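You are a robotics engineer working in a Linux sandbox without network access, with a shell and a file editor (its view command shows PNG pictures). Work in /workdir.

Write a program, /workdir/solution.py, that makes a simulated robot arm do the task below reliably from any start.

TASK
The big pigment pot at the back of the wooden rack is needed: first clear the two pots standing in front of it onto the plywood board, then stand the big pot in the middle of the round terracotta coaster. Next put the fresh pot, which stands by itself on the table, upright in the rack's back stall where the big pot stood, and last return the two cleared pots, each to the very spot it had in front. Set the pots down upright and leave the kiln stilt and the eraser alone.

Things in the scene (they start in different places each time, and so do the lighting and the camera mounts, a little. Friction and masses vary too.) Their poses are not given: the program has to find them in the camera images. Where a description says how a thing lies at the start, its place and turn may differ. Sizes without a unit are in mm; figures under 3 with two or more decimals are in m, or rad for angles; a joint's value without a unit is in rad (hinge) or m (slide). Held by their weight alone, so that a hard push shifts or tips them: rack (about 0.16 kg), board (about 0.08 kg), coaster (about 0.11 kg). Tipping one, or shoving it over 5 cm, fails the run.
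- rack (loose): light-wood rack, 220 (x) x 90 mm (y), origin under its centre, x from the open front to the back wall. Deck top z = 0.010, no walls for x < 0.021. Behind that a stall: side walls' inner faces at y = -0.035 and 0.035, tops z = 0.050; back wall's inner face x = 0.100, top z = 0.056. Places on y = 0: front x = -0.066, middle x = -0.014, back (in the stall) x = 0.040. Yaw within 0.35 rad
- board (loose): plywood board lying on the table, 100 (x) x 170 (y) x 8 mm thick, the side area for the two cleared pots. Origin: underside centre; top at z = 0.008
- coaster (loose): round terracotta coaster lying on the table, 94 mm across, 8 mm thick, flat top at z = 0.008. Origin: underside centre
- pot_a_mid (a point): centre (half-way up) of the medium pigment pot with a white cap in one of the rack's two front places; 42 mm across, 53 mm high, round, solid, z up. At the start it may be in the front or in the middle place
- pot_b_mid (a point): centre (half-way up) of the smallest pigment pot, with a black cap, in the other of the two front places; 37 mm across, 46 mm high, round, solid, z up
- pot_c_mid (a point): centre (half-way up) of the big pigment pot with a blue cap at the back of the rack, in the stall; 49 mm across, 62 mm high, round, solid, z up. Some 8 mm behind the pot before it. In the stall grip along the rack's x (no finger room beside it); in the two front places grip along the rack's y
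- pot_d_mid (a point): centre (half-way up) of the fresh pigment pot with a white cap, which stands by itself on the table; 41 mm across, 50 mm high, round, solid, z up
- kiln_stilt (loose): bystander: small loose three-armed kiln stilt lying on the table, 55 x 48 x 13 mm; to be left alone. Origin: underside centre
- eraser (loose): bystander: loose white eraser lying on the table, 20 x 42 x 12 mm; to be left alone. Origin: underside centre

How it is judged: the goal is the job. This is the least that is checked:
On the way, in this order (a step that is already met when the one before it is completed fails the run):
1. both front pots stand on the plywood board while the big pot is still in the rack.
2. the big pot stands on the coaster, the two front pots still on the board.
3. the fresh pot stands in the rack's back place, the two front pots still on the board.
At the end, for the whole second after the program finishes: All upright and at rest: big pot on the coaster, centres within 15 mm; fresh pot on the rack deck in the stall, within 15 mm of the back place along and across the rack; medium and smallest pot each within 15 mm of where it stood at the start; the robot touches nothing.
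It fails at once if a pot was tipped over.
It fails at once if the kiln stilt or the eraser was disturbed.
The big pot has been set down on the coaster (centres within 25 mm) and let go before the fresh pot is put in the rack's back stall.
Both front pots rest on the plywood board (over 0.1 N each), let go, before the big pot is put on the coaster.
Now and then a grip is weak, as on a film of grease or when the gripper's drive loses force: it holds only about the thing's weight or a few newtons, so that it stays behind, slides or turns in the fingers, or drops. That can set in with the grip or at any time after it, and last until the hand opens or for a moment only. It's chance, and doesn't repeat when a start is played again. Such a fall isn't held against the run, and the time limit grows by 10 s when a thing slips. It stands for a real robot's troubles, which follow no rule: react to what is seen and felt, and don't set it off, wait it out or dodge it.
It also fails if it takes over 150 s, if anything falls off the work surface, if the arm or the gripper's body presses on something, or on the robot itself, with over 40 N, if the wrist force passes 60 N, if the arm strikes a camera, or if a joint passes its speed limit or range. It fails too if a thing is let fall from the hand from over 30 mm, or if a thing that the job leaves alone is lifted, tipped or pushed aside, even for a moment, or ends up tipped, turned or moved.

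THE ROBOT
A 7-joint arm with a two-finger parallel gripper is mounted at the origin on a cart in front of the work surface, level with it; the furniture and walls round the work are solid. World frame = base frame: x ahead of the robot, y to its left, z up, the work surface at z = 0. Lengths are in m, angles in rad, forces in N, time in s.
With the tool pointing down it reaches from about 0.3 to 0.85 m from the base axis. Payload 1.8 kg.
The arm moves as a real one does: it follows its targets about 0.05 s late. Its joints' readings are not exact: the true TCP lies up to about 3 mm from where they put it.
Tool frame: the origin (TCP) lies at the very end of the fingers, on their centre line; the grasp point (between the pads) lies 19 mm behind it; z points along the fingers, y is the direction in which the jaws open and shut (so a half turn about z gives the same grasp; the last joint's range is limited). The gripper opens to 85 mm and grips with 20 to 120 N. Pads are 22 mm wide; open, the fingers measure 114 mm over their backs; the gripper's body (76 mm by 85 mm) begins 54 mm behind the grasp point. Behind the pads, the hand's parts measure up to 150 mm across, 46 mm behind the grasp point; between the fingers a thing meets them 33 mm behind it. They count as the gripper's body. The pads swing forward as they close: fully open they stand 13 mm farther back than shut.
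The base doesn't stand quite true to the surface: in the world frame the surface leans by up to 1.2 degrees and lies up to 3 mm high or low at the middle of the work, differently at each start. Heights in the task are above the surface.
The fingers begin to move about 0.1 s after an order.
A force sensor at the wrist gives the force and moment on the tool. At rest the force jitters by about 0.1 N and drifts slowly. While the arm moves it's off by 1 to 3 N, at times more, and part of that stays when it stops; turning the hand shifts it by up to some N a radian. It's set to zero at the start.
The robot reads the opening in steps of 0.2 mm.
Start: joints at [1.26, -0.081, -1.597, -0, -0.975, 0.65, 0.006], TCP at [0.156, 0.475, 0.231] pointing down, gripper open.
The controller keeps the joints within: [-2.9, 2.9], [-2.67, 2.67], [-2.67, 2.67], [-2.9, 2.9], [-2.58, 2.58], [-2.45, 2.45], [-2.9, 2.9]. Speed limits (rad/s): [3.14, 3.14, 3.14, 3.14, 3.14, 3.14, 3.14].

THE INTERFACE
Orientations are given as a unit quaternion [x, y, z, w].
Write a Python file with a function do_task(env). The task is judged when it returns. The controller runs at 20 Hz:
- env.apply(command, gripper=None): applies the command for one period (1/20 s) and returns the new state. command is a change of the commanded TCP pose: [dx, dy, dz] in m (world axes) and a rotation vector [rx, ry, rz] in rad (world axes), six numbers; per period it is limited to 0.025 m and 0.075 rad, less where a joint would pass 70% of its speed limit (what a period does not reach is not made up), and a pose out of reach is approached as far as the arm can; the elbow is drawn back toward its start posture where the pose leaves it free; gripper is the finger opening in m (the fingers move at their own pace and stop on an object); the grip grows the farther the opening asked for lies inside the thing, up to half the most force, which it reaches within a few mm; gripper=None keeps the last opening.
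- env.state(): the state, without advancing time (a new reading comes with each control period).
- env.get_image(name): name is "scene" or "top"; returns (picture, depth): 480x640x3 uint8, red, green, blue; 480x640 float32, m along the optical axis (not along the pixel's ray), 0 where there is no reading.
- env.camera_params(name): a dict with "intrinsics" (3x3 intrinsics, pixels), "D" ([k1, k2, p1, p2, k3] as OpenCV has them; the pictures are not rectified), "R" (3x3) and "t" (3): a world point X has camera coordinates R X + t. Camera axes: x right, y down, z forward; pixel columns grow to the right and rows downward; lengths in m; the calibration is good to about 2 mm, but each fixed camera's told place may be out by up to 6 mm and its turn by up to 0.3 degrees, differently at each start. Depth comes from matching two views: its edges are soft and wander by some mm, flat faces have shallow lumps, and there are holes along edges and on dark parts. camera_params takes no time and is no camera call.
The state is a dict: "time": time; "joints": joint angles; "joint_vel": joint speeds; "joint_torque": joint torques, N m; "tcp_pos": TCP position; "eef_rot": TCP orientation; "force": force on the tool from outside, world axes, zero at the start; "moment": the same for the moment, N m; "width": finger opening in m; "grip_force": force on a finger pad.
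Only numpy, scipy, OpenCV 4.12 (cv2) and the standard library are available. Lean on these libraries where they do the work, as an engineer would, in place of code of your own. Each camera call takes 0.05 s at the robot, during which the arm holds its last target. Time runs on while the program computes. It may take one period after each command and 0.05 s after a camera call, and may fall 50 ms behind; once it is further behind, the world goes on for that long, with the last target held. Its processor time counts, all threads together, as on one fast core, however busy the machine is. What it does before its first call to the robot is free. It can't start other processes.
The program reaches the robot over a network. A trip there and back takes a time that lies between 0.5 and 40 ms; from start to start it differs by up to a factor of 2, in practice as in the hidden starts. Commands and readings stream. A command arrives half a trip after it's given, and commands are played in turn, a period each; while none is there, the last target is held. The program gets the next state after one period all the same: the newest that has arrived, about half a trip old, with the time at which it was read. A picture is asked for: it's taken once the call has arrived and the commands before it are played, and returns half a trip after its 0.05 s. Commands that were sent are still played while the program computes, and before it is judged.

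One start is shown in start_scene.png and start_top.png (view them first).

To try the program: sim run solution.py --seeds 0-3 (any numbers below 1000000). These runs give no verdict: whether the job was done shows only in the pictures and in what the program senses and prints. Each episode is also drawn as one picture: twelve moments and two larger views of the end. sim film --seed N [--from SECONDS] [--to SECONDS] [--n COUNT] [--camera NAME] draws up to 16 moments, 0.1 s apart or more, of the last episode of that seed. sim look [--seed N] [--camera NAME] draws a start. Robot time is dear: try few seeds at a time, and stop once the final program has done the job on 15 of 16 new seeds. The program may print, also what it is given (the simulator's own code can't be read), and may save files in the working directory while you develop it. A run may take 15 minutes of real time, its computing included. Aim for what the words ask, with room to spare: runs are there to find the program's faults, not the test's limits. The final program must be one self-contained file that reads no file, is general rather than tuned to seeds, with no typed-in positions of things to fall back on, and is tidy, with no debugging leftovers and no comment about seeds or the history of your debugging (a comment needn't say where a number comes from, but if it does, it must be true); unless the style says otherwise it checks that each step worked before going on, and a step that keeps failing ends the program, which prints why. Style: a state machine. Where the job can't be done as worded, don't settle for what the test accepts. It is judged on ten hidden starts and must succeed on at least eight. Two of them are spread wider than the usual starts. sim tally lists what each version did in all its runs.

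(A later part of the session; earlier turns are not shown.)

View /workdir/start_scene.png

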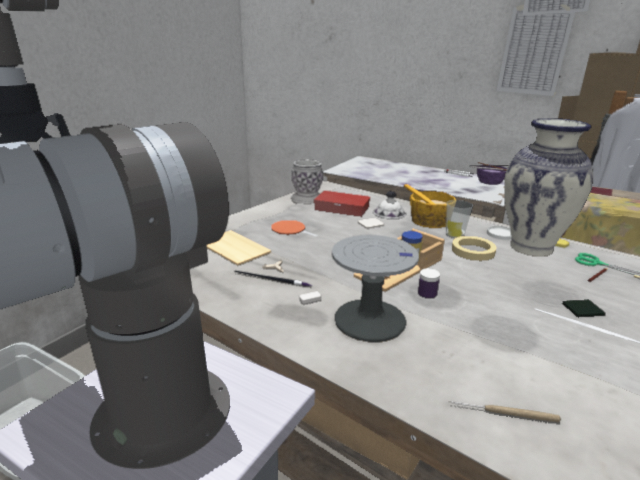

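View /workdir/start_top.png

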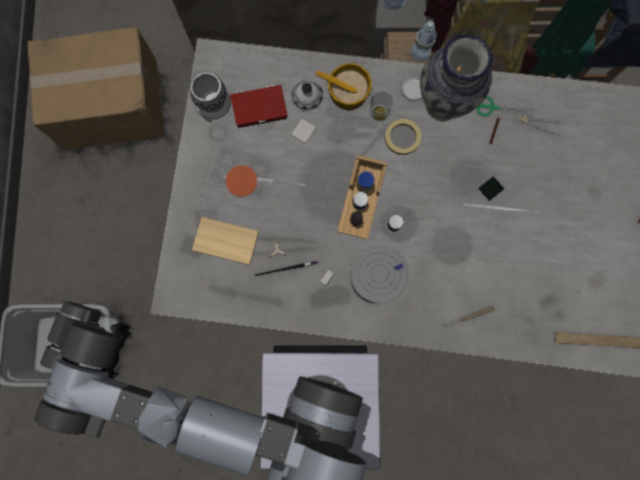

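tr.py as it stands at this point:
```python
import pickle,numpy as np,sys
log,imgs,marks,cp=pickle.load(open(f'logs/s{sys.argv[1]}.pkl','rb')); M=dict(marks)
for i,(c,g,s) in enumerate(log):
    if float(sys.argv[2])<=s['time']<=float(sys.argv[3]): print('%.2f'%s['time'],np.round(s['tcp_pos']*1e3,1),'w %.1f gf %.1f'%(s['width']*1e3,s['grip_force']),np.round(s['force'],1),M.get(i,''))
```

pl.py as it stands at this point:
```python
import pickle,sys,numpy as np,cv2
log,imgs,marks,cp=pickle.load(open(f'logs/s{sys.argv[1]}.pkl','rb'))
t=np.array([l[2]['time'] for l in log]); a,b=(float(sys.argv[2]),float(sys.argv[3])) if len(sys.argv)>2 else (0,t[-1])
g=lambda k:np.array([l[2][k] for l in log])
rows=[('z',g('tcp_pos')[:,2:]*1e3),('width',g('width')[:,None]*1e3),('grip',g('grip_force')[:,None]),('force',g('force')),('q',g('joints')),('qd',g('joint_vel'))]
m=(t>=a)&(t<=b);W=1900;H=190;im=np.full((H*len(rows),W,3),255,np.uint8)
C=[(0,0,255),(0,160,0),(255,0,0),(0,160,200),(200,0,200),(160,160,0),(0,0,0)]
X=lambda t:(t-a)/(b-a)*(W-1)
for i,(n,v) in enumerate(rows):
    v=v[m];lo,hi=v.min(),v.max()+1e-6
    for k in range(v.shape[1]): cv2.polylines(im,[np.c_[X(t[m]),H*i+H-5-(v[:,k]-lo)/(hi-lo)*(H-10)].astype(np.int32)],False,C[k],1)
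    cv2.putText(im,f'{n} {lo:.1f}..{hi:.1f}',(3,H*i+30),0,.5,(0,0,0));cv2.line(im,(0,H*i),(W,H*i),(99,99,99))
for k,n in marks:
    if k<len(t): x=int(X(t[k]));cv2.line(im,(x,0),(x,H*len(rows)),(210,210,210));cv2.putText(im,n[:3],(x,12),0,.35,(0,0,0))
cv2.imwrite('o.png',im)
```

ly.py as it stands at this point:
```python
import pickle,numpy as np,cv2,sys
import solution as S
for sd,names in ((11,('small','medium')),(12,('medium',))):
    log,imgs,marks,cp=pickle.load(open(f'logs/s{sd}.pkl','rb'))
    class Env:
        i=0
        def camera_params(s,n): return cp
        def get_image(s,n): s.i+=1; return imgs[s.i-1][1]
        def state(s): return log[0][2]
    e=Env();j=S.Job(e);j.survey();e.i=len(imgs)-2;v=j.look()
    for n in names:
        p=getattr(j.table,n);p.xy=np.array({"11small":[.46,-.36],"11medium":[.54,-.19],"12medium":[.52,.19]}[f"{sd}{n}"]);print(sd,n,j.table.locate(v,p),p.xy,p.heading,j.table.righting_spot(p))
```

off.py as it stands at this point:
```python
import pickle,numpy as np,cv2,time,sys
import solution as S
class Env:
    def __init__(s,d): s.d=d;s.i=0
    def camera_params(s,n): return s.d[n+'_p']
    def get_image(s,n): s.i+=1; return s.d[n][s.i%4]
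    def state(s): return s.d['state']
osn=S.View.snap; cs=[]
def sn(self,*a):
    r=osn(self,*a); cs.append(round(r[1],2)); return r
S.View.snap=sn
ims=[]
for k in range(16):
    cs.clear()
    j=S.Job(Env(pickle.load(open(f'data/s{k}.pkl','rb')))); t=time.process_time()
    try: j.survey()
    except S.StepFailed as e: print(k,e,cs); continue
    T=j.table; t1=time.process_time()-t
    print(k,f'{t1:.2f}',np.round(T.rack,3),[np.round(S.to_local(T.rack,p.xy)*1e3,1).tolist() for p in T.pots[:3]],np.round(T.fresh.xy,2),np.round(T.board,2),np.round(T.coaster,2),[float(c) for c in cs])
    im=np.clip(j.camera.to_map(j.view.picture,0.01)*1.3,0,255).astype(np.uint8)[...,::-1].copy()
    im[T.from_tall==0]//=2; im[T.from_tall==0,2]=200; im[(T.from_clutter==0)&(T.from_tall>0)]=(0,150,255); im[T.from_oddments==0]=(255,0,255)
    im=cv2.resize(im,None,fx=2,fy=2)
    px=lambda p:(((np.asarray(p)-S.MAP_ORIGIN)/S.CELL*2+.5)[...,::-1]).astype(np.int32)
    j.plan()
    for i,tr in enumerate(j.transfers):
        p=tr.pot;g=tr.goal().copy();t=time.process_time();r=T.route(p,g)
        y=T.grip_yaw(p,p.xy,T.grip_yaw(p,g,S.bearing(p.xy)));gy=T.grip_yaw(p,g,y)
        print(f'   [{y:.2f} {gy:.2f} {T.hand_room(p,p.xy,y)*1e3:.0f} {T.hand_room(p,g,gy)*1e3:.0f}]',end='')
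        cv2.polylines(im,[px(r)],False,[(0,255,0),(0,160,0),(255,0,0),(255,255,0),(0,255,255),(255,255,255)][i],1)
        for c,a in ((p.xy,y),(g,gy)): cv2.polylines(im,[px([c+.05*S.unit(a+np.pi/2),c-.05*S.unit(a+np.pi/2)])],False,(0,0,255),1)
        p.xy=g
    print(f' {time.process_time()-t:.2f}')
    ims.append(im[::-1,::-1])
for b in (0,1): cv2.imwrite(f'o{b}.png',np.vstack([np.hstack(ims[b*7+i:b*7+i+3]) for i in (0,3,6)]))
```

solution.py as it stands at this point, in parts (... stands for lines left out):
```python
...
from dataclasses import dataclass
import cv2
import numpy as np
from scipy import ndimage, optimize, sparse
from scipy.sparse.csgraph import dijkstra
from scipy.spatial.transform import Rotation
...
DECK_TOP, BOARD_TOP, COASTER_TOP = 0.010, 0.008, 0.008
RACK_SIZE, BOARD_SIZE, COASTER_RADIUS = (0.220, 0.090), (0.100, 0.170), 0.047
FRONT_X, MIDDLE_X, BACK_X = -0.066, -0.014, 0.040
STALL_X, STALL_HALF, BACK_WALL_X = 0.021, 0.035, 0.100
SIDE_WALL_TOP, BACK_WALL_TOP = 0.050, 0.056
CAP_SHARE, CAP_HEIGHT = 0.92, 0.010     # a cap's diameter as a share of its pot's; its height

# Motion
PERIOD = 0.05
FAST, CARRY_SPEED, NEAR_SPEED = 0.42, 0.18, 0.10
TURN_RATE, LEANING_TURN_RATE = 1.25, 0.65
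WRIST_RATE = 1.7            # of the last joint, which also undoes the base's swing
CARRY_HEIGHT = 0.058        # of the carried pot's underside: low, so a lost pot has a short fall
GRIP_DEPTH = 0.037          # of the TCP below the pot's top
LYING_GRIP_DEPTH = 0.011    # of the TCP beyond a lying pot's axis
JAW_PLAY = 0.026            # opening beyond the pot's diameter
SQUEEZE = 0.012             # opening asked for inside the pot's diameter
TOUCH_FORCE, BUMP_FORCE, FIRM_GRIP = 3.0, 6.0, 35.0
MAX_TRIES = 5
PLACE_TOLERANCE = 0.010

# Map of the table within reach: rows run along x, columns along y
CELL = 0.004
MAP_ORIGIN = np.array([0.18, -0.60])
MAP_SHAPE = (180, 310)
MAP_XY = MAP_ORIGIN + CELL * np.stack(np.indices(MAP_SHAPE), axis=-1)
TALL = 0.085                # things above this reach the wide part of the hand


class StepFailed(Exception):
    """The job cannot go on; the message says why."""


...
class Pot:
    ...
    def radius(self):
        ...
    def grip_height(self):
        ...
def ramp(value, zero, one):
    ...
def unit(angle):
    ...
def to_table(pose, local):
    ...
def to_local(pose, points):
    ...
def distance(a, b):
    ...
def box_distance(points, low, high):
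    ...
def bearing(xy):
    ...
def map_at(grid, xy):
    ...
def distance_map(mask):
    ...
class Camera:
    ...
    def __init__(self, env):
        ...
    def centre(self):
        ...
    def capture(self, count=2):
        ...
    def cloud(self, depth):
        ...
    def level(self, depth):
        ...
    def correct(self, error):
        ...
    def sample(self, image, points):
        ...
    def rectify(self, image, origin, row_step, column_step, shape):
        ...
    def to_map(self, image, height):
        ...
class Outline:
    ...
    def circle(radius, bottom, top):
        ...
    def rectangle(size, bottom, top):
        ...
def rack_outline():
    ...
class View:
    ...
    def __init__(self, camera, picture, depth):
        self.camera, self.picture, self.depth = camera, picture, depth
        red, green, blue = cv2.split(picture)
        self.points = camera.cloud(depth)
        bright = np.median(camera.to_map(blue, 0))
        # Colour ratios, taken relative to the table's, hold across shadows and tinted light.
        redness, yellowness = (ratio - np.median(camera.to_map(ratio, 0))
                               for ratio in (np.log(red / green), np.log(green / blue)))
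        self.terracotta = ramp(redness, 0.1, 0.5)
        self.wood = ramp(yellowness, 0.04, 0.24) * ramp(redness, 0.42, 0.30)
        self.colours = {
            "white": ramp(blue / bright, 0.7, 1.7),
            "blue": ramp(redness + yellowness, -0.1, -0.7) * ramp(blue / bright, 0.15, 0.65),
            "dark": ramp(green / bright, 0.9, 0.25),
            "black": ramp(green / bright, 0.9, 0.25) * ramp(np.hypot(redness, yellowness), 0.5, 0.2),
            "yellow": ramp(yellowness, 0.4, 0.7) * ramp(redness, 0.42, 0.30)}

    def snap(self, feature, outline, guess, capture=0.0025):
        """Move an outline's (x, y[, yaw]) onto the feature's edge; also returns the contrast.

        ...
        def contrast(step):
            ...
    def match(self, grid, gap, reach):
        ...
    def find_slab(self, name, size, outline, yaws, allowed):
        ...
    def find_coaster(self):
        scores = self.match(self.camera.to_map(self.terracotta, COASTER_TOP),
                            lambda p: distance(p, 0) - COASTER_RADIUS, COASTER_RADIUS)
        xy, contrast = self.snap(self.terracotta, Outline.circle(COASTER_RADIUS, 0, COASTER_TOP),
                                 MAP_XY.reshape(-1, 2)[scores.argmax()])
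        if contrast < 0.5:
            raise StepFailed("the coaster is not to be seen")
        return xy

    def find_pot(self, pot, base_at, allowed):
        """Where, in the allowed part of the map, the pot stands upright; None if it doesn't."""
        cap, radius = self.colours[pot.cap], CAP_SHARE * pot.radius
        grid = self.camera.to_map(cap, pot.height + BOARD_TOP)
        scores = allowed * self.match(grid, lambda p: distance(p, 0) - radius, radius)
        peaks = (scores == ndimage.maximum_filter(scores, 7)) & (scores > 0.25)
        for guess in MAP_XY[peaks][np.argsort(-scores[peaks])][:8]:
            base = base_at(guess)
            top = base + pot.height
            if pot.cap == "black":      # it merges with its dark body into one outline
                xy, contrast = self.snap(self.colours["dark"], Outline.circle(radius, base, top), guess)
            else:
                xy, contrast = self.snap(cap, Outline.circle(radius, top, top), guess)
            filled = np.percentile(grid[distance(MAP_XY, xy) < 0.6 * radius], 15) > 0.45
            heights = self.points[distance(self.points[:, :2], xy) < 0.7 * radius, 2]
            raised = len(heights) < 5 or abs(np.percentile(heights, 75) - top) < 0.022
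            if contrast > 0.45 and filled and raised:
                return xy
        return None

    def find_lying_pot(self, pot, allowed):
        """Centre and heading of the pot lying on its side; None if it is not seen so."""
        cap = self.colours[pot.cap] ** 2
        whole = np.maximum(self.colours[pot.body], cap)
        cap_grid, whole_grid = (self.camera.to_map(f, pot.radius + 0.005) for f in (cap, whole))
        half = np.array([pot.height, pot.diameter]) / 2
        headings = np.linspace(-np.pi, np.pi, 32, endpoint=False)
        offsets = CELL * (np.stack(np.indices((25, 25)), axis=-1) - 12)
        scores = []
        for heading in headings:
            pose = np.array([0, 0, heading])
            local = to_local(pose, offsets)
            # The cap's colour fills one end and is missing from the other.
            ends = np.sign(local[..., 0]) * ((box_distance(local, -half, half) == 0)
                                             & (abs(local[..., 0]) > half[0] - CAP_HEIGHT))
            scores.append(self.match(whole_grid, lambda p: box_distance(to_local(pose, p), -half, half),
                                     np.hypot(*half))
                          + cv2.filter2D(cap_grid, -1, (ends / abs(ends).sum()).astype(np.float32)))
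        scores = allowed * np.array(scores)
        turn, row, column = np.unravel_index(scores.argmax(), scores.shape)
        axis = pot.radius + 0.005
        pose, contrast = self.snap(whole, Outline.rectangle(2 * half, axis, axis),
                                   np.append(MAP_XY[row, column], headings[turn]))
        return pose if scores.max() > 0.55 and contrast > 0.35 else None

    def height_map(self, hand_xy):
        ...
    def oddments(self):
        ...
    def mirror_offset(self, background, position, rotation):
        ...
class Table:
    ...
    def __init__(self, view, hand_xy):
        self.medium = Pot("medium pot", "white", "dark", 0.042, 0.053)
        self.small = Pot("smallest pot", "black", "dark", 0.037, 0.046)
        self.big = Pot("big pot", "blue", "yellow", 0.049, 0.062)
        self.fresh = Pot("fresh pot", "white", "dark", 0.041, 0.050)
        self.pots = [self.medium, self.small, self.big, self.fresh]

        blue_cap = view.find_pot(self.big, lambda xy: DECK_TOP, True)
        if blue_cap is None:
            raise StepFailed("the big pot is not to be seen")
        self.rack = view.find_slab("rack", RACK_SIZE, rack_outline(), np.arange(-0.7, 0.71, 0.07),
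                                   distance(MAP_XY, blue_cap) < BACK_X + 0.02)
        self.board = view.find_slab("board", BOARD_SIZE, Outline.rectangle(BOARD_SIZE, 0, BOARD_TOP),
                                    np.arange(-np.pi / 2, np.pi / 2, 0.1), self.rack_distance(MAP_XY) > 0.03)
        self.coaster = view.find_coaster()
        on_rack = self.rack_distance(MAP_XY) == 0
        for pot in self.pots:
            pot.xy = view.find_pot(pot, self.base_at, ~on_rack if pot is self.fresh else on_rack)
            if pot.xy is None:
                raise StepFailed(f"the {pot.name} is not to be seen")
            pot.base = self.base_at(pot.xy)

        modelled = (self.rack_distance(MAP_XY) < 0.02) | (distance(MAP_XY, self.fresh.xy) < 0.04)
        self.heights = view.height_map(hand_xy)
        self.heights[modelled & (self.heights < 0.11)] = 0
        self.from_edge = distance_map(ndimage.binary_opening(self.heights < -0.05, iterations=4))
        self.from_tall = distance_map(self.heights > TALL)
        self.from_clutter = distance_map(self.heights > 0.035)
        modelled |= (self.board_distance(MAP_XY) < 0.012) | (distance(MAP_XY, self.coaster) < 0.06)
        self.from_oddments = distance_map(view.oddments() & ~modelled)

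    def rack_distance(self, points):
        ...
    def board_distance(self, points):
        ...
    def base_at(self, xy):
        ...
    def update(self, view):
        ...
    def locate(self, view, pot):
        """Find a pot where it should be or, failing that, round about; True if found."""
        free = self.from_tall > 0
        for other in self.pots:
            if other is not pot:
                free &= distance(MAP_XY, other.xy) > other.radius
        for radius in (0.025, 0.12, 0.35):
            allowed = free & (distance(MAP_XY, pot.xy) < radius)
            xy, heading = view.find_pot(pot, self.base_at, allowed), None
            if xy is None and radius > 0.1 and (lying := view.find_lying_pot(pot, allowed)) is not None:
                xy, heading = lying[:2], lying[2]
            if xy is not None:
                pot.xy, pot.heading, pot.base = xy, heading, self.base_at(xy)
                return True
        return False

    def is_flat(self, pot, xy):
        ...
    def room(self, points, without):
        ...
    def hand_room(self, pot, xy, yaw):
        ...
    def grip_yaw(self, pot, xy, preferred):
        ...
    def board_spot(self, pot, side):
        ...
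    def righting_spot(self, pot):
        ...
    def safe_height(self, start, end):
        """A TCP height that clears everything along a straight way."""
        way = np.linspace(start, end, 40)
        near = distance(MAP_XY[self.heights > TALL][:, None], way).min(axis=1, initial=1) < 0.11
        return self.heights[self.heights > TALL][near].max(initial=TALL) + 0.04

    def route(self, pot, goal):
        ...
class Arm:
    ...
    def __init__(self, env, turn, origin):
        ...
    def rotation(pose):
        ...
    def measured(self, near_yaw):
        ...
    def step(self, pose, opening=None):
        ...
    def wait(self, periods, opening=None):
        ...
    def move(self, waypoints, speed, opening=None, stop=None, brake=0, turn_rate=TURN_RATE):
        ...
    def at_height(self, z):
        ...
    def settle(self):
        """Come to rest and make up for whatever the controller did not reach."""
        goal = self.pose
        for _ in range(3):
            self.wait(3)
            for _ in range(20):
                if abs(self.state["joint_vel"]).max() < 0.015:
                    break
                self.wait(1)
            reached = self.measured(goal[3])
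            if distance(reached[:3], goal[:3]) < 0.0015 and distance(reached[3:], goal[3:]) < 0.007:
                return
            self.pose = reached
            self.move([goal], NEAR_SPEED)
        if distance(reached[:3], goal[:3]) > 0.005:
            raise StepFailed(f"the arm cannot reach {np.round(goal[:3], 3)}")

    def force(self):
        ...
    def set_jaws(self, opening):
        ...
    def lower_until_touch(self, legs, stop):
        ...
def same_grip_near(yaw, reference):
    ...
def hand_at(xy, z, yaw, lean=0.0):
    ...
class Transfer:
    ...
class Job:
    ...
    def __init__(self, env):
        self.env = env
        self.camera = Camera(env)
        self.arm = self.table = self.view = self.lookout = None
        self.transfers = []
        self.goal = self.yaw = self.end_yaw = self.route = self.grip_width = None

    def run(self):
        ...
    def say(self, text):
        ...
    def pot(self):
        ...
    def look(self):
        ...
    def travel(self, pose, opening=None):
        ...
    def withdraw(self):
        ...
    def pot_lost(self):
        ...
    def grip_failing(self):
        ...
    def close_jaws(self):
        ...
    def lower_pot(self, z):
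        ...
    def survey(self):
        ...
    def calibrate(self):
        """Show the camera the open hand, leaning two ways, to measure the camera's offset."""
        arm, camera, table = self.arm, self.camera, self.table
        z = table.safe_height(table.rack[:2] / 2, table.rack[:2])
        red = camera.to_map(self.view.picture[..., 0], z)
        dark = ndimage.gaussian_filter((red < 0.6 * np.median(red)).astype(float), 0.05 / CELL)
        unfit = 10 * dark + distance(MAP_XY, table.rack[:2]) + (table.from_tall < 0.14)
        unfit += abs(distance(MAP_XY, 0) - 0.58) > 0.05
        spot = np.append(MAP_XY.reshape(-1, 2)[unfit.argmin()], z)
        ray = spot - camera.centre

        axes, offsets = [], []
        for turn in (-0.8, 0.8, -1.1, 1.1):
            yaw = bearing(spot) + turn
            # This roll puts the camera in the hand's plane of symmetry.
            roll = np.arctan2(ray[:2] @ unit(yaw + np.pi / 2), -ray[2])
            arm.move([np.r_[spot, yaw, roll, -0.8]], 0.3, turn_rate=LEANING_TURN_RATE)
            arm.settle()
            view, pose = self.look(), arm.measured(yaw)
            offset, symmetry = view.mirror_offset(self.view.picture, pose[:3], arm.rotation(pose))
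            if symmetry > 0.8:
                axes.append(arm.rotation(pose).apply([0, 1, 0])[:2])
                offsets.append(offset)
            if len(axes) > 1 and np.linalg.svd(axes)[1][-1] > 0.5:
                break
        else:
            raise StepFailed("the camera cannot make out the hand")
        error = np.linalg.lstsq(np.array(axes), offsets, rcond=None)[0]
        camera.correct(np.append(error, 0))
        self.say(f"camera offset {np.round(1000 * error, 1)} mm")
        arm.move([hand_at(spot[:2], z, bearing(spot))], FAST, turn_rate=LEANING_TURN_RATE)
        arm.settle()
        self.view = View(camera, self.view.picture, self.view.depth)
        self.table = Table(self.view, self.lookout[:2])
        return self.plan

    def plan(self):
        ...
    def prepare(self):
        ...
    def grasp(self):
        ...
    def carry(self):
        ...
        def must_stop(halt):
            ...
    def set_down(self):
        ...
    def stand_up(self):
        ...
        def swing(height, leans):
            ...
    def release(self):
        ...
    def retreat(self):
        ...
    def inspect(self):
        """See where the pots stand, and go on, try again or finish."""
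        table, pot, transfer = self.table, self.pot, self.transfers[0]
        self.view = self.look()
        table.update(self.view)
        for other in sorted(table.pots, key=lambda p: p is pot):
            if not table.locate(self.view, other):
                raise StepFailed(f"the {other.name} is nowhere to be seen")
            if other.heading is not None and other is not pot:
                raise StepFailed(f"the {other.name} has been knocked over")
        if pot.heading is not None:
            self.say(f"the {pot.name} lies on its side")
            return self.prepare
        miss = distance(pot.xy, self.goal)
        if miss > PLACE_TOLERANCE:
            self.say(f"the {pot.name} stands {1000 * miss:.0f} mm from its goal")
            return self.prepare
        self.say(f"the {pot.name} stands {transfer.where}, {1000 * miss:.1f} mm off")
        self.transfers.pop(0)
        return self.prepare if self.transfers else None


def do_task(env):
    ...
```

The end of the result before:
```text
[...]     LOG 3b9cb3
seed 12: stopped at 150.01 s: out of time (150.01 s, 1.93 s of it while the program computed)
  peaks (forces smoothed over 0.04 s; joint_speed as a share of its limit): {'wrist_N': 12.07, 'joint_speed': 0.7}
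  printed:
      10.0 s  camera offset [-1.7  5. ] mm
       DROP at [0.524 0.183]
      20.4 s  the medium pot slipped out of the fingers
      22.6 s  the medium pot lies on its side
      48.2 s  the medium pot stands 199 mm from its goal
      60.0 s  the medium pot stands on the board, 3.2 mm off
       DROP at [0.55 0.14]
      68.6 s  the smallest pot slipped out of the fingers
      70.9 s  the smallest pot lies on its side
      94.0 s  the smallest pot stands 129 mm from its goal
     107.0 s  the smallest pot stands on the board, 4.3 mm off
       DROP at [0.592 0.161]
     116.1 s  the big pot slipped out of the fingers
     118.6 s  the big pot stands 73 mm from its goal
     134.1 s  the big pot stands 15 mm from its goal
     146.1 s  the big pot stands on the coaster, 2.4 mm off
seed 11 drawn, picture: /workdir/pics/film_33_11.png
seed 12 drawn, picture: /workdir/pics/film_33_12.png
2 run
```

```bash
cd /workdir; python3 - <<'E'
import pickle,numpy as np,cv2
o=[]
for s,ii,sl in ((11,(7,13,15),np.s_[170:290,300:440]),(12,(-7,-5,-3),np.s_[130:250,200:340])):
    imgs=pickle.load(open(f'logs/s{s}.pkl','rb'))[1]
    o.append(np.hstack([cv2.convertScaleAbs(cv2.resize(imgs[i][1][0][sl][...,::-1],None,fx=4,fy=4,interpolation=cv2.INTER_CUBIC),alpha=1.4) for i in ii]))
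cv2.imwrite('o.png',np.vstack(o))
E
python3 tr.py 11 82.4 83.7; python3 tr.py 11 20.2 21; python3 pl.py 12 20 50; cp o.png o2.png; python3 - <<'E'
import pickle,numpy as np,cv2
o=[]
for s,ii,sl in ((11,(7,13,15),np.s_[170:290,300:440]),(12,(-7,-5,-3),np.s_[130:250,200:340])):
    imgs=pickle.load(open(f'/workdir/logs/s{s}.pkl','rb'))[1]
    o.append(np.hstack([cv2.convertScaleAbs(cv2.resize(imgs[i][1][0][sl][...,::-1],None,fx=4,fy=4,interpolation=cv2.INTER_CUBIC),alpha=1.4) for i in ii]))
cv2.imwrite('/workdir/o.png',np.vstack(o))
E
```

View /workdir/o.png

View /workdir/o2.png

```text
82.44 [ 612.5 -485.3   37.8] w 68.0 gf 0.0 [-1.4  3.   0.5] 
82.49 [ 612.5 -485.4   34.3] w 68.0 gf 0.0 [-1.4  2.9 -0.2] 
82.54 [ 612.5 -485.3   30.7] w 68.0 gf 0.0 [-1.2  3.   0. ] 
82.59 [ 612.6 -485.4   27.2] w 68.0 gf 0.0 [-1.   3.1  0.4] 
82.64 [ 612.6 -485.4   23.7] w 68.0 gf 0.0 [-1.1  3.2  0.5] 
82.69 [ 612.6 -485.4   20.3] w 68.0 gf 0.0 [-1.2  3.   0.8] 
82.74 [ 612.5 -485.3   17.1] w 68.0 gf 0.0 [-1.5  3.   0.2] 
82.79 [ 612.4 -485.2   14.3] w 68.0 gf 0.0 [-1.1  2.6  0. ] 
82.84 [ 612.2 -485.3   12.1] w 68.0 gf 0.0 [-1.5  3.2  0.1] 
82.89 [ 612.1 -485.3   10.7] w 68.0 gf 0.0 [-1.8  3.  -0. ] 
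82.94 [ 612.2 -485.5   10.2] w 68.0 gf 0.0 [-1.8  2.8  0.3] 
82.99 [ 612.5 -485.6   10.2] w 68.0 gf 0.0 [-1.8  2.8  0.2] 
83.04 [ 612.7 -485.8   10.5] w 68.0 gf 0.0 [-1.7  2.7  0.3] 
83.09 [ 612.8 -485.9   10.6] w 68.0 gf 0.0 [-1.5  2.8  0.3] 
83.14 [ 612.7 -485.8   10.3] w 68.0 gf 0.0 [-1.8  2.9  0.2] 
83.19 [ 612.6 -485.8   10.2] w 64.5 gf 0.0 [-1.6  2.8 -0. ] 
83.24 [ 612.8 -485.9   10.3] w 57.4 gf 0.0 [-1.5  2.7  0.2] 
83.29 [ 612.9 -486.    10.5] w 50.0 gf 0.0 [-1.3  3.   0.2] 
83.34 [ 613.  -486.    10.4] w 42.4 gf 0.0 [-1.4  2.9  0.2] 
83.39 [ 612.9 -486.    10.3] w 34.8 gf 2.8 [-2.2  3.3  4.3] 
83.44 [ 613.4 -486.2   11. ] w 30.3 gf 0.0 [-3.   0.7  0.4] 
83.49 [ 613.4 -486.3   10.8] w 30.1 gf 0.0 [-1.5  2.2  0.7] 
83.54 [ 613.  -486.9   10.9] w 30.1 gf 0.0 [-1.8  1.6  0.5] release
83.59 [ 612.9 -486.7   10.7] w 30.1 gf 3.5 [-2.   3.2  6.8] 
83.64 [ 613.2 -486.4   10.8] w 33.7 gf 0.0 [-0.8  3.5  0.6] 
83.69 [ 613.  -486.    10.2] w 40.8 gf 0.0 [-0.9  3.5  0.2] 
20.21 [ 536.  -157.9   64.9] w 37.7 gf 0.0 [-1.5  1.9  0.6] 
20.26 [ 539.5 -166.2   65. ] w 38.9 gf 0.0 [-1.6  1.9  1.2] 
20.31 [ 542.4 -174.6   65.1] w 39.1 gf 0.0 [-1.2  1.   0.2] 
20.36 [ 544.3 -182.7   65.1] w 39.1 gf 0.0 [-1.3  1.1  0.4] 
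20.41 [ 545.2 -189.9   65. ] w 35.5 gf 0.0 [-1.   0.5 -0. ] 
20.46 [ 545.6 -196.    65.1] w 28.2 gf 0.0 [-1.5  1.1 -0.2] 
20.51 [ 545.9 -200.8   65.2] w 25.1 gf 0.0 [-1.7  1.1  0.1] 
20.56 [ 546.  -204.1   65.4] w 24.9 gf 0.0 [-1.9  1.2  0.1] 
20.61 [ 546.2 -206.    65.6] w 24.9 gf 0.0 [-1.8  0.7  0.1] 
20.66 [ 546.3 -206.7   65.8] w 24.9 gf 0.0 [-1.8  1.2  0.1] 
20.71 [ 546.4 -206.7   66. ] w 24.9 gf 0.0 [-2.   1.6  0. ] 
20.76 [ 546.5 -206.4   66. ] w 24.9 gf 0.0 [-1.7  1.9  0.2] set_down
20.81 [ 546.3 -206.6   65.9] w 24.9 gf 0.0 [-2.   1.6  0.2] 
20.86 [ 546.3 -206.6   65.9] w 24.9 gf 0.0 [-2.   1.4  0. ] 
20.91 [ 546.5 -206.2   65.9] w 24.9 gf 0.0 [-1.8  1.6 -0.1] retreat
20.96 [ 546.6 -206.1   65.9] w 24.9 gf 0.0 [-2.   1.9  0.1]
```

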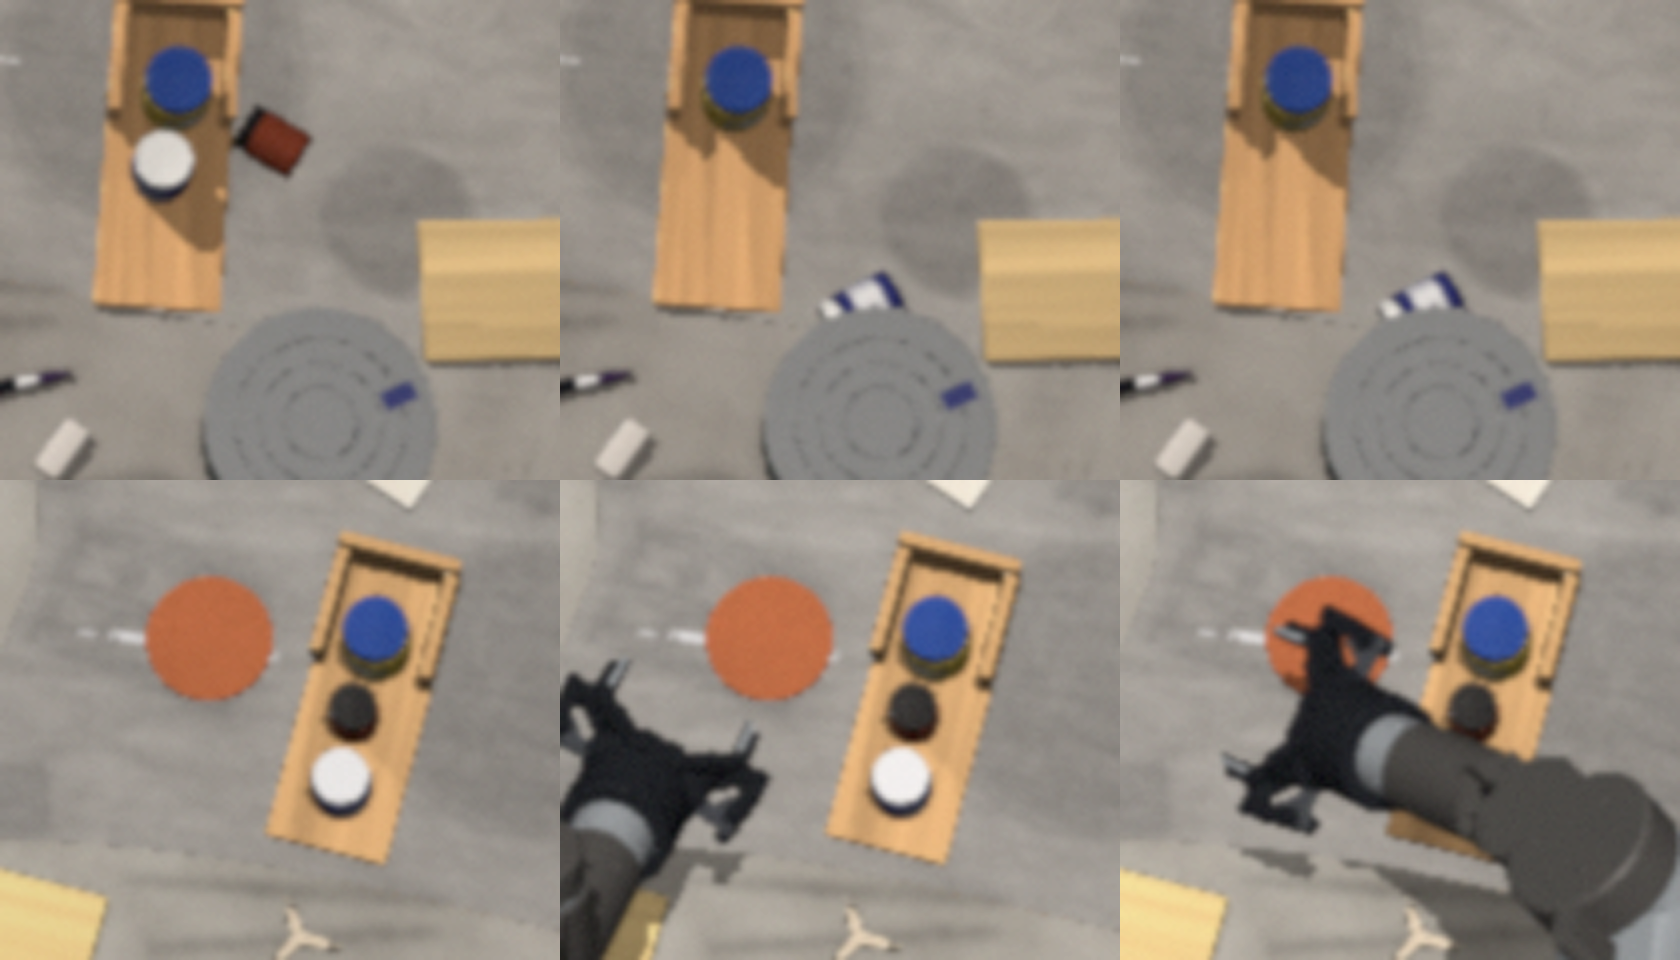

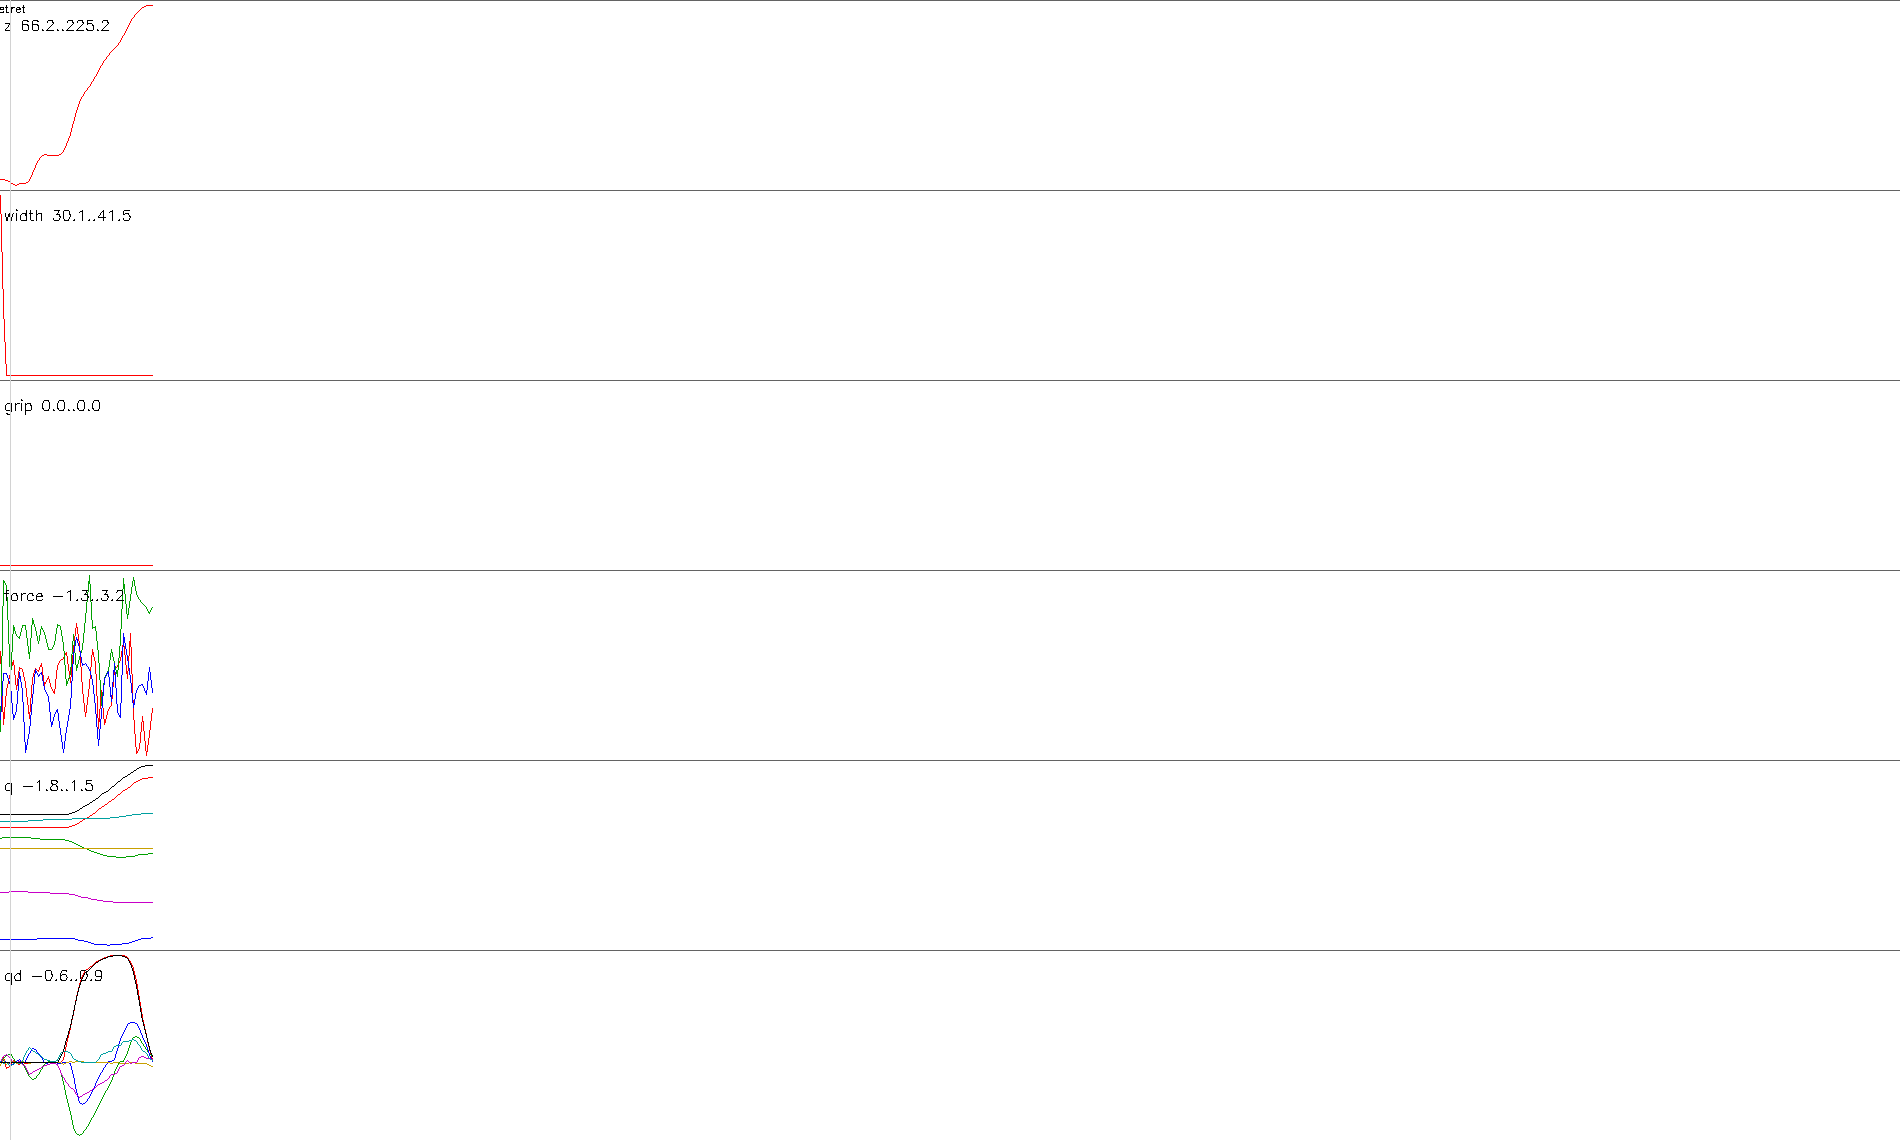

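```bash
cd /workdir; python3 - <<'E'
s=open('solution.py').read()
def rep(a,b):
    global s
    assert s.count(a)==1,(a,s.count(a)); s=s.replace(a,b)
def between(a,b,new):
    global s
    i=s.index(a); j=s.index(b,i); s=s[:i]+new+s[j:]
rep('''        bright = np.median(camera.to_map(blue, 0))
''','''        # The table's brightness, dimmed where a broad shadow lies
        shade = (cv2.medianBlur(np.minimum(red, 255).astype(np.uint8), 35) + 1.0) / np.median(camera.to_map(red, 0))
        bright = (np.median(camera.to_map(blue, 0)) * np.clip(shade, 0.5, 1)).astype(np.float32)
''')
rep('''    def find_pot(self, pot, base_at, allowed):''','''    def rises_to(self, xy, height):
        """Whether the depth agrees that something this high is at xy; dark things may give none."""
        heights = self.points[distance(self.points[:, :2], xy) < 0.013, 2]
        return len(heights) < 5 or abs(np.percentile(heights, 75) - height) < 0.022

    def find_pot(self, pot, base_at, allowed):''')
between("            filled = ","                return xy\n",'''            filled = np.percentile(grid[distance(MAP_XY, xy) < 0.6 * radius], 15) > 0.35
            if contrast > 0.4 and filled and self.rises_to(xy, top):
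''')
rep("        return pose if scores.max() > 0.55 and contrast > 0.35 else None","        seen = scores.max() > 0.55 and contrast > 0.35 and self.rises_to(pose[:2], pot.diameter + 0.004)\n        return pose if seen else None")
rep("free = self.from_tall > 0\n","free = self.from_clutter > 0.01\n")
rep("goal[:3]) < 0.0015 and distance(reached[3:], goal[3:]) < 0.007","goal[:3]) < 0.002 and distance(reached[3:], goal[3:]) < 0.008")
between("        z = table.safe_height(table.rack[:2] / 2","        dark = ",'''        red = camera.to_map(self.view.picture[..., 0], SHOW_HEIGHT)
''')
rep('''        spot = np.append(MAP_XY.reshape(-1, 2)[unfit.argmin()], z)
''','''        spot = MAP_XY.reshape(-1, 2)[unfit.argmin()]
        spot = np.append(spot, max(SHOW_HEIGHT, table.safe_height(self.lookout[:2], spot)))
''')
rep("hand_at(spot[:2], z, bearing(spot))","hand_at(spot[:2], spot[2], bearing(spot))")
rep("GRIP_DEPTH = 0.037 ","SHOW_HEIGHT = 0.17          # of the TCP while the hand is shown to the camera\nGRIP_DEPTH = 0.037 ")
rep('''        self.transfers.pop(0)
        return self.prepare if self.transfers else None
''','''        self.placed[pot] = self.goal
        self.transfers.pop(0)
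        return self.prepare if self.transfers else self.finish

    def finish(self):
        """Make sure that no pot was shifted after it was put in its place."""
        for pot, goal in self.placed.items():
            if distance(pot.xy, goal) > PLACE_TOLERANCE + 0.003:
                raise StepFailed(f"the {pot.name} has been pushed out of its place")
        self.say("all four pots stand upright in their places")
        return None
''')
rep("self.transfers = []\n","self.transfers, self.placed = [], {}\n")
open('solution.py','w').write(s)
E
cat > stress.py <<'E'
import pickle,numpy as np,cv2,copy
import solution as S
exec(open('off.py').read().split('osn=')[0])
rng=np.random.default_rng(0)
def run(d):
    j=S.Job(Env(d)); j.survey(); T=j.table
    return j,np.array([p.xy for p in T.pots]+[T.rack[:2],T.board[:2],T.coaster])
for k in range(16):
    d=pickle.load(open(f'data/s{k}.pkl','rb')); j,ref=run(d); out=[]
    for mode in ('dark','warm','cool','shade_all','shade','shade','shade'):
        G=np.ones((480,640,3))
        if mode=='dark': G*=.55
        if mode=='warm': G*=[1.15,1,.8]
        if mode=='cool': G*=[.85,1,1.15]
        if mode.startswith('shade'):
            m=np.zeros((480,640),np.float32); c=j.camera
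            for xy in ref[[0,3,5,6]]:
                u=cv2.projectPoints(np.array([[*xy,.04]])@c.R.T+c.t,np.zeros(3),np.zeros(3),c.K,c.D)[0].ravel()
                o=rng.uniform(-22,22,2)*(mode=='shade'); cv2.circle(m,tuple((u+o).astype(int)),24,1,-1)
            G*=1-.42*cv2.GaussianBlur(m,(0,0),1)[...,None]
        e=dict(d); e['top']=[(np.clip(a*G,0,255).astype(np.uint8),b) for a,b in d['top']]
        try: out.append('%.1f'%(S.distance(run(e)[1],ref).max()*1e3))
        except S.StepFailed as x: out.append(str(x)[4:12])
    print(k,out)
E
python3 stress.py
```

```text
0 ['0.2', '0.2', '0.3', '6.9', '252.1', '1.7', '0.5']
1 ['0.2', '0.4', '0.2', '0.8', '0.8', '528.8', '1.1']
2 ['0.2', '0.4', '0.2', '457.9', '457.9', '457.9', '457.9']
3 ['0.1', '0.1', '0.2', '0.7', '796.2', 'medium p', '796.2']
4 ['0.2', '0.2', '0.2', '0.6', '1.4', '639.9', '639.9']
5 ['0.2', '0.2', '0.3', '0.4', '262.0', '262.1', '262.1']
6 ['0.3', '0.4', '0.2', '0.9', '678.2', '678.2', '678.2']
7 ['0.1', '0.1', '0.1', '529.8', '529.8', '529.8', '529.8']
8 ['0.2', '0.2', '0.1', '0.5', '0.7', '434.7', '434.8']
9 ['0.1', '0.5', '0.3', '375.4', '375.4', '375.4', '375.4']
10 ['0.1', '0.3', '0.2', '0.4', '288.3', '1.2', 'medium p']
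11 ['0.2', '0.7', '0.2', '0.3', '1.1', '0.4', '0.5']
12 ['0.2', '0.4', '0.3', '0.6', '629.6', '0.9', '629.6']
13 ['0.1', '0.1', '0.1', '0.3', '0.5', '0.5', '333.1']
14 ['0.2', '0.4', '0.1', '0.4', '381.7', '381.7', '381.7']
15 ['0.1', 'smallest', '0.2', '1.0', '0.5', '362.3', '362.3']
```

```bash
cd /workdir; sed -i "s/try: out.append('%.1f'%(S.distance(run(e)\[1\],ref).max()\*1e3))/try: r=run(e)[1]; i=S.distance(r,ref).argmax(); x=S.distance(r,ref)[i]*1e3; out.append('%.1f'%x+(f' {i} {np.round(r[i],2)}' if x>3 else ''))/" stress.py; python3 stress.py
```

```text
0 ['0.2', '0.2', '0.3', '6.9 3 [0.9  0.31]', '252.1 3 [0.64 0.27]', '1.7', '0.5']
1 ['0.2', '0.4', '0.2', '0.8', '0.8', '528.8 3 [0.35 0.32]', '1.1']
2 ['0.2', '0.4', '0.2', '457.9 3 [0.44 0.23]', '457.9 3 [0.44 0.23]', '457.9 3 [0.44 0.23]', '457.9 3 [0.44 0.23]']
3 ['0.1', '0.1', '0.2', '0.7', '796.2 3 [0.89 0.31]', 'medium p', '796.2 3 [0.89 0.31]']
4 ['0.2', '0.2', '0.2', '0.6', '1.4', '639.9 3 [0.88 0.32]', '639.9 3 [0.88 0.32]']
5 ['0.2', '0.2', '0.3', '0.4', '262.0 3 [0.88 0.32]', '262.1 3 [0.88 0.32]', '262.1 3 [0.88 0.32]']
6 ['0.3', '0.4', '0.2', '0.9', '678.2 3 [0.89 0.32]', '678.2 3 [0.89 0.32]', '678.2 3 [0.89 0.32]']
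7 ['0.1', '0.1', '0.1', '529.8 3 [0.89 0.32]', '529.8 3 [0.89 0.32]', '529.8 3 [0.89 0.32]', '529.8 3 [0.89 0.32]']
8 ['0.2', '0.2', '0.1', '0.5', '0.7', '434.7 3 [0.46 0.23]', '434.8 3 [0.46 0.23]']
9 ['0.1', '0.5', '0.3', '375.4 3 [0.52 0.4 ]', '375.4 3 [0.52 0.4 ]', '375.4 3 [0.52 0.4 ]', '375.4 3 [0.52 0.4 ]']
10 ['0.1', '0.3', '0.2', '0.4', '288.3 3 [0.88 0.32]', '1.2', 'medium p']
11 ['0.2', '0.7', '0.2', '0.3', '1.1', '0.4', '0.5']
12 ['0.2', '0.4', '0.3', '0.6', '629.6 3 [0.89 0.32]', '0.9', '629.6 3 [0.89 0.32]']
13 ['0.1', '0.1', '0.1', '0.3', '0.5', '0.5', '333.1 3 [0.88 0.32]']
14 ['0.2', '0.4', '0.1', '0.4', '381.7 3 [0.89 0.33]', '381.7 3 [0.89 0.33]', '381.7 3 [0.89 0.33]']
15 ['0.1', 'smallest', '0.2', '1.0', '0.5', '362.3 3 [0.88 0.33]', '362.3 3 [0.88 0.33]']
```

```bash
cd /workdir; python3 - <<'E'
s=open('solution.py').read()
def rep(a,b):
    global s
    assert s.count(a)==1,(a,s.count(a)); s=s.replace(a,b)
def between(a,b,new):
    global s
    i=s.index(a); j=s.index(b,i); s=s[:i]+new+s[j:]
between("        red, green, blue = cv2.split(picture)","    def snap(",'''        self.points = camera.cloud(depth)
        # Colours are taken relative to the table's, so they hold under tinted light,
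        # and their ratios hold across shadows.
        red, green, blue = (channel / np.median(camera.to_map(channel, 0)) for channel in cv2.split(picture))
        redness, yellowness = np.log(red / green), np.log(green / blue)
        shade = cv2.medianBlur(np.uint8(200 * np.clip(red, 0.5, 1)), 35) / np.float32(200)
        self.terracotta = ramp(redness, 0.1, 0.5)
        self.wood = ramp(yellowness, 0.04, 0.24) * ramp(redness, 0.42, 0.30)
        dark = ramp(green / shade, 0.85, 0.25)
        self.colours = {
            "white": ramp(blue / shade, 0.7, 1.7),
            "blue": ramp(redness + yellowness, -0.1, -0.7) * ramp(blue / shade, 0.15, 0.65),
            "dark": dark,
            "black": dark * ramp(np.hypot(redness, yellowness), 0.5, 0.2),
            "yellow": ramp(yellowness, 0.4, 0.7) * ramp(redness, 0.42, 0.30)}

''')
rep("15) > 0.35","15) > 0.25")
rep("TALL = 0.085 ","IN_REACH = abs(np.linalg.norm(MAP_XY, axis=-1) - 0.575) < 0.275\nTALL = 0.085 ")
rep('''        blue_cap = view.find_pot(self.big, lambda xy: DECK_TOP, True)''','''        self.heights = view.height_map(hand_xy)
        open_ground = IN_REACH & (distance_map(self.heights > TALL + 0.015) > 0.03)
        blue_cap = view.find_pot(self.big, lambda xy: DECK_TOP, open_ground)''')
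rep("~on_rack if pot is self.fresh else on_rack)","open_ground & ~on_rack if pot is self.fresh else on_rack)")
rep("        self.heights = view.height_map(hand_xy)\n        self.heights[","        self.heights[")
rep("free = self.from_clutter > 0.01\n","free = IN_REACH & (self.from_clutter > 0.01)\n")
rep("        scores = self.match(self.camera.to_map(self.terracotta, COASTER_TOP),\n                            lambda","        scores = IN_REACH * self.match(self.camera.to_map(self.terracotta, COASTER_TOP),\n                                       lambda")
open('solution.py','w').write(s)
E
python3 stress.py; python3 off.py | grep -v '^   ' | cut -c1-118; sed -i 's/for sd,names in .*/for sd,names in ((12,("medium",)),):/' ly.py; python3 ly.py
```

```text
0 ['0.1', '0.1', '0.2', '0.4', '1.0', '0.4', '0.5']
1 ['0.2', '0.1', '0.2', '0.7', '0.5', '0.9', '0.3']
2 ['0.2', '0.1', '0.1', '0.5', '1.2', '0.8', '1.6']
3 ['0.1', '0.1', '0.2', '0.7', '0.9', '0.7', '0.7']
4 ['0.1', '0.1', '0.1', '0.6', '1.6', '1.0', '1.2']
5 ['0.2', '0.2', '0.2', '0.5', '0.9', '1.3', '0.9']
6 ['0.3', '0.1', '0.2', '1.2', '1.2', '0.9', '1.0']
7 ['0.1', '0.2', '0.1', '0.7', '0.8', '0.5', '0.9']
8 ['0.1', '0.1', '0.1', '0.5', '1.0', '1.1', '1.0']
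9 ['0.1', '0.1', '0.1', '0.5', 'fresh po', '1.1', '1.0']
10 ['0.2', '0.1', '0.1', '0.4', '0.6', '1.2', '0.9']
11 ['0.1', '0.1', '0.2', '0.3', '0.9', '0.3', '0.5']
12 ['0.2', '0.1', '0.2', '0.5', '1.0', '0.8', '0.5']
13 ['0.2', '0.1', '0.1', '0.3', '0.5', '0.5', '0.6']
14 ['0.1', '0.1', '0.1', '0.4', '0.5', '0.5', '0.7']
15 ['0.1', '0.2', '0.2', '1.0', '0.4', '0.7', '1.0']
0 0.76 [ 0.613 -0.081 -0.342] [[-14.9, 1.5], [-66.6, -2.3], [38.6, 3.0]] [0.64 0.27] [ 0.52 -0.36  0.14] [0.41 0.36] [
1 0.75 [0.541 0.06  0.325] [[-13.0, -1.6], [-67.2, 2.8], [37.9, 2.2]] [0.35 0.32] [ 0.48 -0.4   0.06] [0.58 0.27] [0.9
2 0.75 [ 0.579 -0.071  0.016] [[-15.0, 2.6], [-67.3, -3.7], [38.9, 0.9]] [0.44 0.23] [0.6  0.32 0.12] [ 0.53 -0.33] [0
3 0.75 [ 0.61  -0.058  0.263] [[-67.2, 1.9], [-13.8, -1.6], [40.8, 2.0]] [ 0.56 -0.41] [ 0.41  0.33 -0.01] [0.6 0.1] [
4 0.75 [ 0.557 -0.083 -0.3  ] [[-65.3, -2.4], [-14.1, 1.2], [38.3, -0.0]] [ 0.49 -0.19] [ 0.35  0.34 -0.2 ] [0.6  0.29
5 0.74 [ 0.655 -0.043 -0.154] [[-14.8, 3.4], [-66.6, 2.4], [39.6, -1.4]] [0.63 0.24] [ 0.58 -0.31 -0.27] [0.42 0.39] [
6 0.74 [ 0.652 -0.079 -0.304] [[-14.0, 0.6], [-67.8, -0.2], [40.4, 2.0]] [ 0.61 -0.3 ] [ 0.7   0.15 -0.29] [0.54 0.32]
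7 0.75 [ 0.594 -0.088 -0.186] [[-65.3, 3.9], [-14.4, -3.2], [38.4, 2.4]] [0.36 0.32] [0.67 0.17 0.2 ] [ 0.48 -0.38] [0
8 0.73 [ 0.569 -0.026  0.196] [[-65.8, 1.2], [-15.7, -0.2], [37.9, 0.2]] [0.46 0.23] [ 0.51 -0.3  -0.08] [0.56 0.23] [
9 0.73 [ 0.662 -0.082 -0.127] [[-65.5, 0.4], [-14.4, -2.0], [38.1, -2.6]] [0.52 0.4 ] [ 0.69  0.18 -0.14] [ 0.58 -0.21
10 0.77 [ 0.666 -0.025 -0.282] [[-66.4, -3.0], [-14.9, -1.5], [36.9, 1.8]] [0.65 0.15] [0.47 0.32 0.07] [ 0.6  -0.27] 
11 0.75 [ 0.55  -0.062 -0.068] [[-15.1, 3.3], [-66.2, 1.1], [38.5, -2.6]] [0.52 0.23] [ 0.46 -0.33  0.03] [0.38 0.34] 
12 0.75 [ 0.607  0.078 -0.229] [[-65.4, -2.2], [-14.5, 3.6], [40.0, 0.6]] [ 0.6  -0.23] [ 0.43  0.35 -0.24] [0.65 0.19
13 0.78 [ 0.619 -0.027 -0.17 ] [[-13.3, 0.1], [-65.4, -0.1], [36.8, 0.5]] [0.59 0.16] [ 0.35  0.33 -0.3 ] [ 0.61 -0.36
14 0.75 [ 0.603 -0.041  0.254] [[-14.6, -0.7], [-65.9, -1.0], [38.5, 3.6]] [0.51 0.35] [ 0.54 -0.33  0.13] [0.64 0.21]
15 0.74 [ 0.549 -0.075 -0.318] [[-14.2, 3.9], [-67.3, 4.6], [38.8, 0.6]] [0.52 0.31] [ 0.48 -0.31 -0.09] [0.41 0.32] [
12 medium True [0.50580535 0.18051335] -1.8064480004960166 [0.492 0.204]
```

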